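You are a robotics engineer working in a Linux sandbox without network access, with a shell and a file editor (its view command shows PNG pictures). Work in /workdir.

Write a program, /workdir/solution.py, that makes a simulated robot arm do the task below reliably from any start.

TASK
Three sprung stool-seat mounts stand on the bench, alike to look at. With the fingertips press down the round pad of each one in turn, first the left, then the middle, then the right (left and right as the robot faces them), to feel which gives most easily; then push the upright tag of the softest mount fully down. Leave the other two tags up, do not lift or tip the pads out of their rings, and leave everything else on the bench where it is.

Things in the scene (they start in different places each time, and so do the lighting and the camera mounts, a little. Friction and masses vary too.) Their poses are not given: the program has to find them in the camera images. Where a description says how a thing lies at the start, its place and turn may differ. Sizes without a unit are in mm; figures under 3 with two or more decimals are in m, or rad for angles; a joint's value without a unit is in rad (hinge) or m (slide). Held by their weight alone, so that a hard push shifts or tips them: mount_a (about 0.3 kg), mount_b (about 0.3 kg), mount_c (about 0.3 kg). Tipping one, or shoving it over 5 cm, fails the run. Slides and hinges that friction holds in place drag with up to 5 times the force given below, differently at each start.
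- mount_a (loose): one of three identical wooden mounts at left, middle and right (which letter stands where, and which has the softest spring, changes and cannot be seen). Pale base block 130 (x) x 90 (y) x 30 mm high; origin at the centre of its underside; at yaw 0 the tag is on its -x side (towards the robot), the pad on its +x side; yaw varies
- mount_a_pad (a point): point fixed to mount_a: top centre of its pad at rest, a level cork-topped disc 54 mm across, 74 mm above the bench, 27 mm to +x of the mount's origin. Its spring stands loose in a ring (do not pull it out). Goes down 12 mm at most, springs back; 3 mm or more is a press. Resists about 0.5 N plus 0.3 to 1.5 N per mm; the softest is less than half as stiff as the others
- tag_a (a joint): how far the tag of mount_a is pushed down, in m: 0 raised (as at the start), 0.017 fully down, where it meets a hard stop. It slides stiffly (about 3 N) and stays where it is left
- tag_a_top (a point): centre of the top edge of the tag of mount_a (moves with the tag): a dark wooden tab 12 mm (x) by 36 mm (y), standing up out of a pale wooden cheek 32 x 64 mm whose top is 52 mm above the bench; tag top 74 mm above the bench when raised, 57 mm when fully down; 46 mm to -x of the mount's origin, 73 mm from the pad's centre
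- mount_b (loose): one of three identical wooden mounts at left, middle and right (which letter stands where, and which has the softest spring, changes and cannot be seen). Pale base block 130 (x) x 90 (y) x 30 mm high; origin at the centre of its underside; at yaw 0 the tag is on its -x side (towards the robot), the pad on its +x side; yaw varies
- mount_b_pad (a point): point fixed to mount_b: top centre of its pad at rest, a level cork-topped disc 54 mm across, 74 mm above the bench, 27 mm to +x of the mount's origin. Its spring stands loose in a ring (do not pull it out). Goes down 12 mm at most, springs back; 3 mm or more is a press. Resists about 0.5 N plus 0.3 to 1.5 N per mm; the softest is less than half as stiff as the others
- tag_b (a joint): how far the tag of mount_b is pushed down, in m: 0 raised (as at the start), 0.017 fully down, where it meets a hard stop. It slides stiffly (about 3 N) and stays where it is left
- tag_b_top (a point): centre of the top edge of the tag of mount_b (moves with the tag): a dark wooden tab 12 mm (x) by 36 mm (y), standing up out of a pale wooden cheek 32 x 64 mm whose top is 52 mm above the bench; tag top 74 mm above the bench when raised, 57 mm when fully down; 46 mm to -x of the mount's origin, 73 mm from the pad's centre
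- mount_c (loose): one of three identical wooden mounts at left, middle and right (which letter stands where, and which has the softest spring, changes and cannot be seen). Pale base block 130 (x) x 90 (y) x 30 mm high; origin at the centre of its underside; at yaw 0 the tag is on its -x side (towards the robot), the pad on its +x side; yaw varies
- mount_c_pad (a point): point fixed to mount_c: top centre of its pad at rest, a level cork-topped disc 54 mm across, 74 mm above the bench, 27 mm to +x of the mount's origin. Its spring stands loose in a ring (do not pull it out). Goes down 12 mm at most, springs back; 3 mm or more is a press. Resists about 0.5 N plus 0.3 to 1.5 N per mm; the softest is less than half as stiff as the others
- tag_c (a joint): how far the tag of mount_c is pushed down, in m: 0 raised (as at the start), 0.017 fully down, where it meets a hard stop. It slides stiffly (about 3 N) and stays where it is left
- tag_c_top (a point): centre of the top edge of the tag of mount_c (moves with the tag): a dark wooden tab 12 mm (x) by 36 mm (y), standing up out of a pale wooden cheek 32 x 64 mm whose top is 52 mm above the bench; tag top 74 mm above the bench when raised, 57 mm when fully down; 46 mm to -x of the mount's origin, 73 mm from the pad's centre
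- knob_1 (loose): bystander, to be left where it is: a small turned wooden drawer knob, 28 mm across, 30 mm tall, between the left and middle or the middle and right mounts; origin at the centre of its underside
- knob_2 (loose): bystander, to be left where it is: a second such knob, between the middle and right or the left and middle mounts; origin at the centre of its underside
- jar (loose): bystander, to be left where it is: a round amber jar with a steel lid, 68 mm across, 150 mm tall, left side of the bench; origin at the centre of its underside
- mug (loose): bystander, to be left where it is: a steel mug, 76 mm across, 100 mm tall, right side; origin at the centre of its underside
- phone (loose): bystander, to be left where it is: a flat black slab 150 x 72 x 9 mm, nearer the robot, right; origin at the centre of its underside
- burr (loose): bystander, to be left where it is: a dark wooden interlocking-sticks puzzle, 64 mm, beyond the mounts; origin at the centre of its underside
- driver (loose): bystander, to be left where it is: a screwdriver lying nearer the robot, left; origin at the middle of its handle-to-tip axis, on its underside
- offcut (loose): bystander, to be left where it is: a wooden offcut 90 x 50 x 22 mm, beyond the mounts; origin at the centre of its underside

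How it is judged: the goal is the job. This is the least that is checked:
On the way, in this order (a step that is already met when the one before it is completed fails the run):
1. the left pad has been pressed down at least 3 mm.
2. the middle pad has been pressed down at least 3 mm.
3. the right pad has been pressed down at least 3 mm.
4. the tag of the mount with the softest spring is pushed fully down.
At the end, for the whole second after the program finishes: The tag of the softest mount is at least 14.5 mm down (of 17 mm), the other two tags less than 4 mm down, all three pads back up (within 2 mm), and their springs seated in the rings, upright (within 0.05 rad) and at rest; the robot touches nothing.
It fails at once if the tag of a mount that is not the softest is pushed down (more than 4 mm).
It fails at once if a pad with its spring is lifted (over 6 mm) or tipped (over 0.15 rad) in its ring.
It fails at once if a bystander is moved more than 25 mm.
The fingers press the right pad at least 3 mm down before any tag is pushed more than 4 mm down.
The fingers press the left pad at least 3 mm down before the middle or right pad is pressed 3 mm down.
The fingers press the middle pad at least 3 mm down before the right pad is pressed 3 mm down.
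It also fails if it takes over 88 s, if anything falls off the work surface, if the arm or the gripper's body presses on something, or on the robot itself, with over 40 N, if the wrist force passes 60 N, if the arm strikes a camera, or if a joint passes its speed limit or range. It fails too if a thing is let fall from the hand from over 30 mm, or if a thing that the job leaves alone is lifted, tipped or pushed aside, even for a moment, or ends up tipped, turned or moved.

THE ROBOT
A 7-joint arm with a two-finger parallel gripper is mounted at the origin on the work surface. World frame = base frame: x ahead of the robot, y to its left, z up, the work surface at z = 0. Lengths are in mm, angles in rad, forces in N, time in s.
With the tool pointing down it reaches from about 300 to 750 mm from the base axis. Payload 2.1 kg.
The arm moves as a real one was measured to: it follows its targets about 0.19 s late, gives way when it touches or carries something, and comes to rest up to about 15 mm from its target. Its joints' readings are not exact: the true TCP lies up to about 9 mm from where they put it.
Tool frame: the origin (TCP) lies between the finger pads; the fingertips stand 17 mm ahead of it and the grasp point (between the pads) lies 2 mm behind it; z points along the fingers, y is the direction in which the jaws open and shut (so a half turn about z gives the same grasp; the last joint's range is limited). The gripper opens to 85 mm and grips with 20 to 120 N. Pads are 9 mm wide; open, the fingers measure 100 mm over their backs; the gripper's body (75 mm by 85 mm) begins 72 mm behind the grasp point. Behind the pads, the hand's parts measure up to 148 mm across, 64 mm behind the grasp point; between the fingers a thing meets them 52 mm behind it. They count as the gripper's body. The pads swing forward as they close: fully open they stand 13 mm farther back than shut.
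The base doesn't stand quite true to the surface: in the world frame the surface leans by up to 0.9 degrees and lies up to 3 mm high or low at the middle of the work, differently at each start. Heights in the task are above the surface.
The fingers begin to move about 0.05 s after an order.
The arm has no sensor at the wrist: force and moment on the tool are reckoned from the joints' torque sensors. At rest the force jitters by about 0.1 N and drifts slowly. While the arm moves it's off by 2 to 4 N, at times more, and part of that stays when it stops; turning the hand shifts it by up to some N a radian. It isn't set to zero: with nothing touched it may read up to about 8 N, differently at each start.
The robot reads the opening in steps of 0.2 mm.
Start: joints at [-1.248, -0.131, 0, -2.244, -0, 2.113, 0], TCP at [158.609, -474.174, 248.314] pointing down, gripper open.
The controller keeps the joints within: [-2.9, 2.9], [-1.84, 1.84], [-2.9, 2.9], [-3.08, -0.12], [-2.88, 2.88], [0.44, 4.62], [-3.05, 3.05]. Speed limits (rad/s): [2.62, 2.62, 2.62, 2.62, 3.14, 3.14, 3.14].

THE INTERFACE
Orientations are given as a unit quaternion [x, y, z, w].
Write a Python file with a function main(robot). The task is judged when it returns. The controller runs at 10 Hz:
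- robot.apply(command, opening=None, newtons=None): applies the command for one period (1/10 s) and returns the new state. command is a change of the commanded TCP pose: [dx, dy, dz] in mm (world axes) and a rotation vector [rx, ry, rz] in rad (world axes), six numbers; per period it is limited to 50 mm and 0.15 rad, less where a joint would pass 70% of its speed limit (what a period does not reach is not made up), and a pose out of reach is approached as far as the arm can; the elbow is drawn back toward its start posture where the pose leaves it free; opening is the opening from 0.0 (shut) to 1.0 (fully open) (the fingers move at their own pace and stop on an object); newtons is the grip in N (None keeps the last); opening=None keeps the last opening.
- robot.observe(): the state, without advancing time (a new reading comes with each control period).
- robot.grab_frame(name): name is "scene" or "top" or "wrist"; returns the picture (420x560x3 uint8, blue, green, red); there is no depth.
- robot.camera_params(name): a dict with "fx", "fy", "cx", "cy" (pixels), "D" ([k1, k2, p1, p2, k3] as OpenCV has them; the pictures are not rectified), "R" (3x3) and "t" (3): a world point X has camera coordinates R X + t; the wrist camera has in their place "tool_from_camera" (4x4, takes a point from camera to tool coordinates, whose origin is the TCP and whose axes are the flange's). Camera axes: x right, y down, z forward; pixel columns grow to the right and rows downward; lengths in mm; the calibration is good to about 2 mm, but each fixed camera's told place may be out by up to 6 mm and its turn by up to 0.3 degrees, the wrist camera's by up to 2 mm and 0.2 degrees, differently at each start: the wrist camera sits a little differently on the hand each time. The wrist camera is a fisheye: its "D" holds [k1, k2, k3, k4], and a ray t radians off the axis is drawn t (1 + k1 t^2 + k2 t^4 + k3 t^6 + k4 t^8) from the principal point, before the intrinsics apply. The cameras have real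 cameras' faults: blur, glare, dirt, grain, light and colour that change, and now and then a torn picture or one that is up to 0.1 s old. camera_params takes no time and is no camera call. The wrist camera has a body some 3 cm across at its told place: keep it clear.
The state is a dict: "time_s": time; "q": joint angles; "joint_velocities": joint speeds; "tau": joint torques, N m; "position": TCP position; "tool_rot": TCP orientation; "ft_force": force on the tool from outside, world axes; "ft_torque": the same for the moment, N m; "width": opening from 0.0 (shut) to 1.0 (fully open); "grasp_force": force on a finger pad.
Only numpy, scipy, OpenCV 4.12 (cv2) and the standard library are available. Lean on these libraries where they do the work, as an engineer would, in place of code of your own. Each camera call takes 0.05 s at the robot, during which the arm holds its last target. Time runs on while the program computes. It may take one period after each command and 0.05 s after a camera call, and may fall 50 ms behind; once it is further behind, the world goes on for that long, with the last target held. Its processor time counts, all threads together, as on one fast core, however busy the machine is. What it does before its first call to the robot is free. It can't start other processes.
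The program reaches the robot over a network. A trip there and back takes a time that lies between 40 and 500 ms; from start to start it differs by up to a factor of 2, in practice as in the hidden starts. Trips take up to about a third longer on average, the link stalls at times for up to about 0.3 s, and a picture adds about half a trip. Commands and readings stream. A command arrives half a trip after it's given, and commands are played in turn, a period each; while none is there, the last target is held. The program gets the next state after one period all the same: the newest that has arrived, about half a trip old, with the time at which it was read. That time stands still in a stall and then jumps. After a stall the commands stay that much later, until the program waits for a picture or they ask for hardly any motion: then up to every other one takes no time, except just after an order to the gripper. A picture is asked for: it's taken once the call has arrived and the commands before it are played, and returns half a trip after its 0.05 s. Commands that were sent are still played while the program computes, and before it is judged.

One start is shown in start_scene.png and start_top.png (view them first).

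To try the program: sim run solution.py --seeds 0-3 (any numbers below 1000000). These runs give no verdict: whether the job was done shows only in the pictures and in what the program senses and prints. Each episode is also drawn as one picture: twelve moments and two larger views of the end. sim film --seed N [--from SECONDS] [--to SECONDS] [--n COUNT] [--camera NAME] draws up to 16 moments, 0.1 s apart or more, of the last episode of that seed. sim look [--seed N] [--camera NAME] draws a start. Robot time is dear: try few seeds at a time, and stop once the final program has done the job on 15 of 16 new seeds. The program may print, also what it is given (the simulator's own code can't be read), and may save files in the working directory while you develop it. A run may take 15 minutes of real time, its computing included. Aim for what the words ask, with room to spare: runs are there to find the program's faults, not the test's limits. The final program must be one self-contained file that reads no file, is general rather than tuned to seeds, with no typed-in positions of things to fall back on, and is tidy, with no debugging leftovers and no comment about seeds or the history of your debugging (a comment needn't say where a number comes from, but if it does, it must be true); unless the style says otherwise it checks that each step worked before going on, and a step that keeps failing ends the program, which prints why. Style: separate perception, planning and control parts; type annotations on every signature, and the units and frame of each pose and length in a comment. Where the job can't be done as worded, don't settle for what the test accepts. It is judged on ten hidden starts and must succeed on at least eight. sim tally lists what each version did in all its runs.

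View /workdir/start_scene.png

View /workdir/start_top.png

```bash
cd /workdir; ls -la; sim --help; sim run --help; sim look --help; sim film --help; nproc
```

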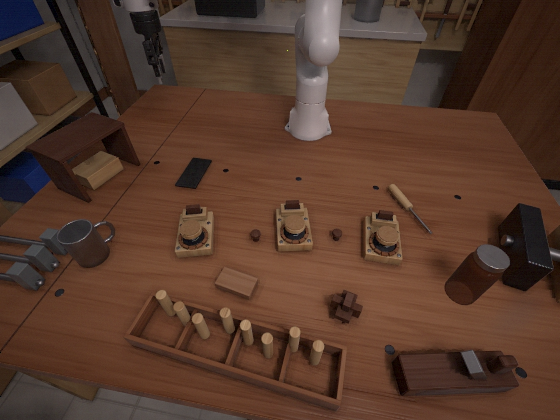

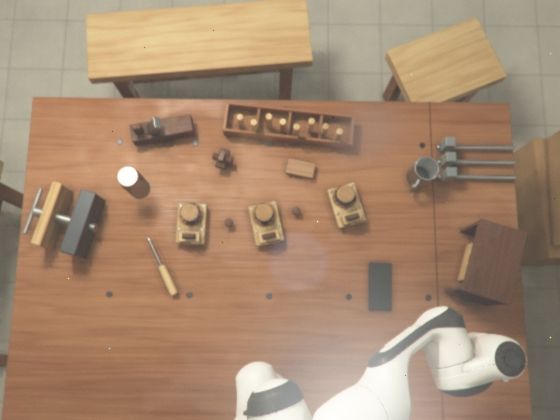

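```text
total 612
drwxr-xr-x  3 agent agent   4096 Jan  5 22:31 .
drwxr-xr-x 23 root  root    4096 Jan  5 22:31 ..
drwxr-xr-x  2 agent agent   4096 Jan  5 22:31 pics
-rw-r--r--  1 agent agent 333078 Jan  1  1970 start_scene.png
-rw-r--r--  1 agent agent 275942 Jan  1  1970 start_top.png
usage: sim [-h] {run,look,film,tally} ...

positional arguments:
  {run,look,film,tally}

options:
  -h, --help            show this help message and exit
usage: sim run [-h] [--seeds SEEDS] [--film] program

positional arguments:
  program

options:
  -h, --help     show this help message and exit
  --seeds SEEDS
  --film
usage: sim look [-h] [--seed SEED] [--camera CAMERA]

options:
  -h, --help       show this help message and exit
  --seed SEED
  --camera CAMERA
usage: sim film [-h] [--seed SEED] [--from START] [--to STOP] [--n N]
                [--camera CAMERA]

options:
  -h, --help       show this help message and exit
  --seed SEED
  --from START
  --to STOP
  --n N
  --camera CAMERA
4
```

```bash
cd /workdir; mkdir -p d; cat > e0.py <<'E'
import numpy as np, cv2, pickle, time
def main(robot):
    np.set_printoptions(precision=3,suppress=True)
    s=robot.observe(); print(s)
    for n in ("scene","top","wrist"):
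        print(n,robot.camera_params(n))
        im=robot.grab_frame(n); cv2.imwrite(f"d/e0_{n}.png",im); print(robot.observe()["time_s"])
E
sim run e0.py --seeds 0; for s in 1 2 3; do sim look --seed $s --camera top; done; ls pics; python3 -c "import cv2,scipy,matplotlib"
```

```text
seed 0: ran (1.65 s)
  peaks (forces smoothed over 0.04 s; joint_speed as a share of its limit): {'wrist_N': 0.06, 'joint_speed': 0.0}
  printed:
    {'time_s': 0.0, 'q': array([-1.248, -0.129,  0.   , -2.244, -0.   ,  2.112,  0.   ]), 'joint_velocities': array([-0.004, -0.001, -0.003,  0.   ,  0.002,  0.005, -0.   ]), 'tau': array([ -1.065, -27.181,  -1.175,  24.187,   0.401,   2.675,   0.087]), 'position': array([ 158.534, -473.925,  247.255]), 'tool_rot': array([ 0.812, -0.584, -0.001, -0.001]), 'ft_force': array([ 1.727,  0.908, -1.367]), 'ft_torque': array([ 0.143, -0.226,  0.032]), 'grasp_force': 0.0, 'width': 0.9995316159250586}
    scene {'fx': 290.6166666666667, 'fy': 290.6166666666667, 'cx': 279.5, 'cy': 209.5, 'D': array([0.002, 0.   , 0.   , 0.   , 0.   ]), 'R': array([[-0.19 ,  0.982,  0.015],
           [ 0.747,  0.154, -0.647],
           [-0.637, -0.111, -0.762]]), 't': array([ 115.867, -330.184, 1157.877])}
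    0.0917
    top {'fx': 517.8833333333333, 'fy': 517.8833333333333, 'cx': 274.71666666666664, 'cy': 230.14999999999998, 'D': array([0.011, 0.   , 0.   , 0.   , 0.   ]), 'R': array([[-0.007, -1.   , -0.008],
           [-0.981,  0.009, -0.195],
           [ 0.195,  0.006, -0.981]]), 't': array([ -31.624,  523.73 , 1560.164])}
    0.2167
    wrist {'fx': 262.45099999999996, 'fy': 262.4545, 'cx': 276.294, 'cy': 219.0795, 'D': array([-0.023, -0.   , -0.   , -0.001]), 'tool_from_camera': array([[   0.001,    0.969,    0.249,  -69.521],
           [  -1.   ,    0.001,    0.001,   -8.301],
           [   0.001,   -0.249,    0.969, -155.659],
           [   0.   ,    0.   ,    0.   ,    1.   ]])}
    0.3333
1 run
picture: /workdir/pics/look_1.png
picture: /workdir/pics/look_2.png
picture: /workdir/pics/look_3.png
look_1.png
look_2.png
look_3.png
Traceback (most recent call last):
  File "<string>", line 1, in <module>
    import cv2,scipy,matplotlib
ModuleNotFoundError: No module named 'matplotlib'
```

```bash
cd /workdir; python3 -c "
import cv2,numpy as np
a=[cv2.imread(f) for f in ['pics/look_1.png','pics/look_2.png','pics/look_3.png','d/e0_top.png','d/e0_scene.png','d/e0_wrist.png']]
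print([x.shape for x in a])
cv2.imwrite('d/m.png',np.vstack([np.hstack(a[:3]),np.hstack(a[3:])]))"
```

View /workdir/d/m.png

```text
[(420, 560, 3), (420, 560, 3), (420, 560, 3), (420, 560, 3), (420, 560, 3), (420, 560, 3)]
```

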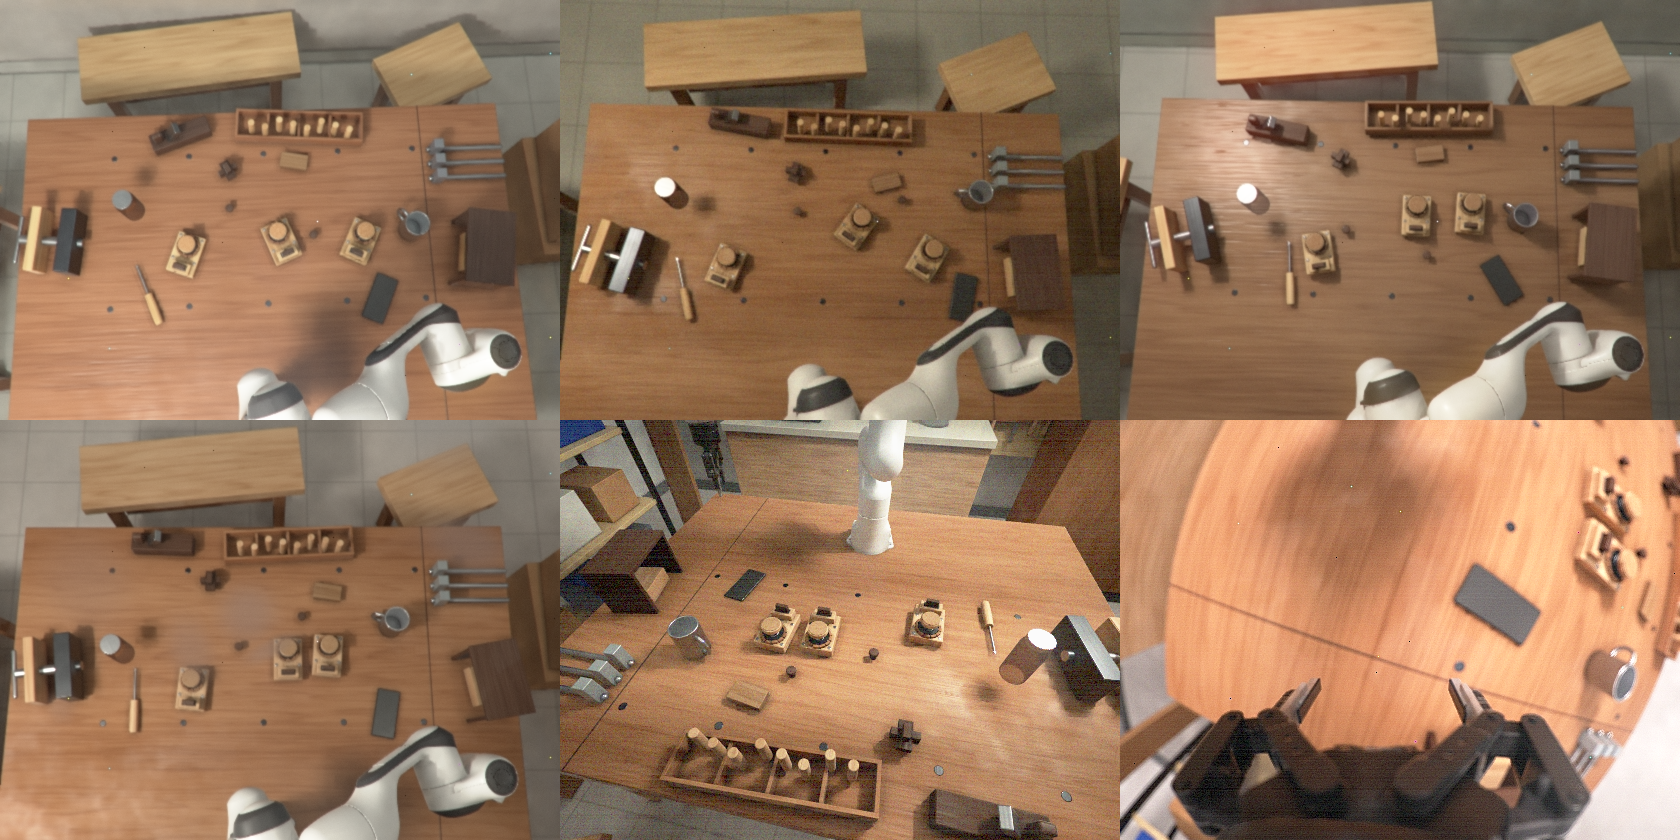

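```bash
cd /workdir; cat > e1.py <<'E'
import numpy as np, cv2, pickle
from scipy.spatial.transform import Rotation as Ro
def main(robot):
    np.set_printoptions(precision=2,suppress=True,linewidth=200)
    s=robot.observe(); log=[]; fr=[]
    P={n:robot.camera_params(n) for n in ("scene","top","wrist")}
    c=P['top']
    def bp(u,v,z):
        d=c['R'].T@np.array([(u-c['cx'])/c['fx'],(v-c['cy'])/c['fy'],1]);o=-c['R'].T@c['t'];return o+d*(z-o[2])/d[2]
    pad=bp(193,257,74);print(pad)
    cp=s['position'].copy(); cr=Ro.from_quat(s['tool_rot'])
    def step(d,r=np.zeros(3)):
        nonlocal cp,cr
        s=robot.apply(np.r_[d,r],opening=0.0,newtons=60);cp=cp+d;cr=Ro.from_rotvec(r)*cr;log.append((cp.copy(),s));return s
    def go(p,n):
        d=p-cp;r=(Ro.from_quat([1,0,0,0])*cr.inv()).as_rotvec()
        u=np.linspace(0,1,n+1);w=np.diff(u*u*(3-2*u))
        for k in w: step(d*k,r*k)
        for k in range(10): s=step(np.zeros(3))
        print(s['time_s'],cp,s['position'],(Ro.from_quat(s['tool_rot'])*cr.inv()).as_rotvec()*57.3,s['ft_force'])
    def snap():
        im=robot.grab_frame('wrist');fr.append((im,robot.observe()));cv2.imwrite(f'd/e1_{len(fr)}.png',im)
    go(np.array([520,0,300.]),30);snap()
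    go(pad+[0,0,110],20);snap()
    go(pad+[0,0,50],10);snap()
    f0=robot.observe()['ft_force'][2]
    for k in range(70):
        s=step(np.array([0,0,-1.]));print(round(s['time_s'],2),cp[2].round(1),s['position'],s['ft_force'])
        if s['ft_force'][2]-f0>14:break
    for k in range(10):
        s=step(np.zeros(3));print(round(s['time_s'],2),cp[2].round(1),s['position'],s['ft_force'])
    snap()
    for k in range(30):
        s=step(np.array([0,0,1.]));print(round(s['time_s'],2),cp[2].round(1),s['position'],s['ft_force'])
    go(pad+[0,0,50],10)
    pickle.dump((P,log,fr),open('d/e1.pk','wb'))
E
sim run e1.py --seeds 0;python3 -c "
import cv2,numpy as np
a=[cv2.resize(cv2.imread(f'd/e1_{i}.png'),None,fx=1.6,fy=1.6,interpolation=cv2.INTER_CUBIC) for i in (1,2,3,4)]
cv2.imwrite('d/m.png',np.vstack([np.hstack(a[:2]),np.hstack(a[2:])]))"
```

View /workdir/d/m.png

```text
seed 0: ran (23.19 s)
  peaks (forces smoothed over 0.04 s; joint_speed as a share of its limit): {'wrist_N': 18.16, 'joint_speed': 0.18}
  printed:
    [437.94 213.05  74.  ]
    3.9833 [520.   0. 300.] [518.33   1.18 296.38] [ 0.68 -0.82  0.2 ] [-3.3  -1.13 -2.84]
    7.0917 [437.94 213.05 184.  ] [435.06 212.38 185.49] [0.43 0.92 0.37] [-3.78  0.18 -3.33]
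    9.2167 [437.94 213.05 124.  ] [435.25 212.13 123.93] [0.35 1.   0.33] [-4.45 -1.18 -0.68]
    9.43 123.0 [435.27 212.14 123.94] [-4.43 -1.17 -0.69]
    9.53 122.0 [435.28 212.15 123.93] [-4.31 -1.2  -0.8 ]
    9.63 121.0 [435.44 212.17 123.98] [-4.51 -1.19 -0.69]
    9.73 120.0 [435.57 212.21 123.81] [-4.44 -1.53 -0.68]
    9.83 119.0 [435.64 212.23 123.24] [-4.28 -1.63 -0.45]
    9.93 118.0 [435.6  212.24 122.28] [-4.58 -1.89  0.08]
    10.03 117.0 [435.53 212.22 121.16] [-4.94 -2.   -0.35]
    10.13 116.0 [435.52 212.2  120.03] [-4.23 -1.51  0.06]
    10.23 115.0 [435.51 212.26 118.97] [-4.27 -1.89 -0.17]
    10.33 114.0 [435.53 212.28 117.97] [-4.11 -1.92 -0.07]
    10.43 113.0 [435.55 212.3  117.07] [-4.14 -1.76 -0.02]
    10.53 112.0 [435.57 212.29 116.01] [-4.38 -1.5  -0.31]
    10.63 111.0 [435.56 212.27 114.99] [-4.14 -1.61 -0.04]
    10.73 110.0 [435.56 212.27 114.  ] [-4.2  -1.54  0.06]
    10.83 109.0 [435.58 212.32 113.03] [-4.29 -1.42  0.46]
    10.93 108.0 [435.59 212.25 112.01] [-4.41 -1.21 -0.02]
    11.03 107.0 [435.59 212.26 111.09] [-4.17 -1.21 -0.21]
    11.13 106.0 [435.59 212.29 110.01] [-4.52 -1.54 -0.5 ]
    11.23 105.0 [435.61 212.28 109.02] [-4.72 -1.45 -0.9 ]
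    11.33 104.0 [435.61 212.29 108.02] [-5.2  -1.59 -1.22]
    11.43 103.0 [435.61 212.27 107.02] [-5.11 -1.28 -1.3 ]
    11.53 102.0 [435.62 212.3  106.02] [-5.17 -1.23 -1.15]
    11.63 101.0 [435.61 212.29 105.02] [-5.24 -1.17 -1.08]
    11.72 100.0 [435.64 212.27 104.12] [-4.71 -1.16 -1.26]
    11.83 99.0 [435.64 212.29 103.03] [-4.56 -1.2  -1.59]
    11.93 98.0 [435.64 212.29 102.03] [-3.95 -1.05 -1.54]
    12.03 97.0 [435.65 212.28 101.03] [-4.02 -1.46 -2.01]
    12.13 96.0 [435.67 212.29 100.06] [-4.02 -1.3  -1.86]
    12.23 95.0 [435.66 212.28  99.03] [-4.01 -1.17 -1.94]
    12.33 94.0 [435.65 212.3   98.03] [-4.38 -0.68 -1.65]
    12.43 93.0 [435.69 212.29  97.2 ] [-4.93 -0.86 -0.74]
    12.53 92.0 [435.68 212.29  96.91] [-4.83 -0.96 -0.31]
    12.63 91.0 [435.68 212.32  96.73] [-4.94 -0.87  0.07]
    12.73 90.0 [435.66 212.33  96.41] [-5.   -0.86  0.4 ]
    12.83 89.0 [435.65 212.33  96.  ] [-4.69 -0.82  0.96]
    12.93 88.0 [435.65 212.33  95.61] [-4.98 -1.04  1.51]
    13.03 87.0 [435.63 212.34  95.28] [-4.93 -1.3   1.92]
    13.13 86.0 [435.64 212.35  94.91] [-5.01 -1.21  2.56]
    13.23 85.0 [435.63 212.35  94.56] [-5.11 -1.34  2.95]
    13.33 84.0 [435.62 212.36  94.18] [-5.76 -1.65  3.36]
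    13.43 83.0 [435.63 212.37  93.84] [-6.13 -1.48  3.85]
    13.53 82.0 [435.61 212.4   93.48] [-6.36 -1.32  4.34]
    13.62 81.0 [435.6  212.39  93.15] [-6.31 -1.81  4.66]
    13.73 80.0 [435.57 212.39  92.74] [-6.22 -1.85  5.09]
    13.82 79.0 [435.58 212.43  92.44] [-6.41 -1.84  5.45]
    13.93 78.0 [435.56 212.42  92.03] [-6.85 -1.75  6.14]
    14.03 77.0 [435.56 212.43  91.68] [-7.08 -1.5   6.58]
    14.13 76.0 [435.54 212.45  91.31] [-7.27 -1.57  7.05]
    14.23 75.0 [435.54 212.44  90.96] [-7.61 -1.67  7.72]
    14.33 74.0 [435.54 212.47  90.62] [-7.72 -1.79  7.99]
    14.43 73.0 [435.52 212.48  90.25] [-7.74 -2.13  8.42]
    14.53 72.0 [435.81 212.59  89.96] [-7.48 -2.02  9.09]
    14.62 71.0 [436.27 212.79  89.75] [-7.66 -2.3   8.84]
    14.73 70.0 [436.6  212.93  89.35] [-7.75 -2.09  9.13]
    14.83 69.0 [436.82 213.04  88.97] [-7.74 -2.29  9.63]
    14.93 68.0 [437.04 213.15  88.65] [-7.61 -2.3   9.93]
    15.03 67.0 [437.24 213.24  88.34] [-7.96 -2.4  10.53]
    15.13 66.0 [437.21 213.25  87.91] [-8.39 -2.48 11.15]
    15.23 65.0 [437.21 213.26  87.55] [-8.4  -2.78 11.76]
    15.33 64.0 [437.22 213.26  87.21] [-8.52 -2.8  12.16]
    15.43 63.0 [437.2  213.25  86.84] [-8.74 -3.06 12.35]
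    15.53 62.0 [437.17 213.28  86.46] [-9.08 -3.22 12.8 ]
    15.63 61.0 [437.21 213.29  86.13] [-8.75 -3.25 13.2 ]
    15.73 60.0 [437.16 213.3   85.75] [-8.55 -3.14 13.71]
    15.83 60.0 [437.16 213.33  85.39] [-9.05 -3.14 14.05]
    15.93 60.0 [437.2  213.3   85.26] [-9.45 -3.05 15.38]
    16.02 60.0 [437.16 213.33  85.24] [-9.5  -3.14 15.4 ]
    16.13 60.0 [437.19 213.31  85.26] [-9.6  -3.08 15.39]
    16.23 60.0 [437.18 213.32  85.25] [-9.53 -3.03 15.37]
    16.33 60.0 [437.23 213.31  85.28] [-9.64 -3.08 15.43]
    16.43 60.0 [437.19 213.32  85.26] [-9.64 -3.14 15.44]
    16.53 60.0 [437.19 213.31  85.25] [-9.64 -3.07 15.44]
    16.63 60.0 [437.19 213.31  85.26] [-9.61 -3.09 15.42]
    16.73 60.0 [437.21 213.31  85.28] [-9.61 -2.99 15.47]
    16.95 61.0 [437.17 213.32  85.24] [-9.55 -3.07 15.4 ]
    17.05 62.0 [437.19 213.31  85.26] [-9.56 -3.09 15.43]
    17.15 63.0 [437.18 213.31  85.26] [-9.64 -3.13 15.42]
    17.25 64.0 [437.21 213.33  85.28] [-9.69 -3.02 15.44]
    17.34 65.0 [437.17 213.32  85.25] [-9.54 -3.07 15.45]
    17.45 66.0 [437.19 213.32  85.25] [-9.59 -3.12 15.46]
    17.55 67.0 [437.22 213.33  85.29] [-9.55 -3.17 14.85]
    17.65 68.0 [437.19 213.33  85.29] [-9.63 -3.23 14.2 ]
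    17.75 69.0 [437.22 213.35  85.34] [-9.73 -3.12 13.87]
    17.85 70.0 [437.29 213.38  85.47] [-10.22  -3.19  13.64]
    17.95 71.0 [437.35 213.42  85.63] [-10.6   -3.53  13.38]
    18.05 72.0 [437.49 213.48  85.95] [-8.98 -2.87 13.43]
    18.15 73.0 [437.73 213.59  86.45] [-9.47 -3.04 12.68]
    18.24 74.0 [437.89 213.64  86.77] [-10.04  -3.35  11.98]
    18.35 75.0 [438.02 213.74  87.08] [-9.61 -3.65 11.23]
    18.45 76.0 [438.13 213.81  87.35] [-8.71 -3.37 11.42]
    18.55 77.0 [438.28 213.88  87.7 ] [-8.76 -3.24 11.1 ]
    18.65 78.0 [438.44 213.93  88.02] [-9.18 -3.29 10.58]
    18.74 79.0 [438.58 214.02  88.36] [-9.63 -3.52 10.03]
    18.84 80.0 [438.56 213.99  88.55] [-9.34 -3.42  9.58]
    18.95 81.0 [438.58 214.01  88.9 ] [-8.74 -3.63  9.12]
    19.05 82.0 [438.57 213.97  89.28] [-8.3  -3.7   8.64]
    19.15 83.0 [438.56 214.    89.69] [-8.05 -3.45  8.13]
    19.24 84.0 [438.53 213.98  90.  ] [-8.13 -2.99  7.77]
    19.34 85.0 [438.55 213.96  90.37] [-8.09 -3.03  7.04]
    19.45 86.0 [438.54 213.95  90.74] [-7.78 -3.01  6.5 ]
    19.55 87.0 [438.53 213.93  91.1 ] [-7.34 -2.67  6.12]
    19.65 88.0 [438.53 213.93  91.46] [-7.03 -2.33  6.  ]
    19.75 89.0 [438.54 213.92  91.82] [-6.89 -2.26  5.58]
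    19.85 90.0 [438.51 213.89  92.16] [-6.74 -2.26  5.09]
    21.8417 [437.94 213.05 124.  ] [438.63 213.49 117.68] [ 0.71 -0.16  0.33] [-3.98 -0.74 -2.13]
seed 0 drawn, picture: /workdir/pics/film_2_0.png
1 run
```

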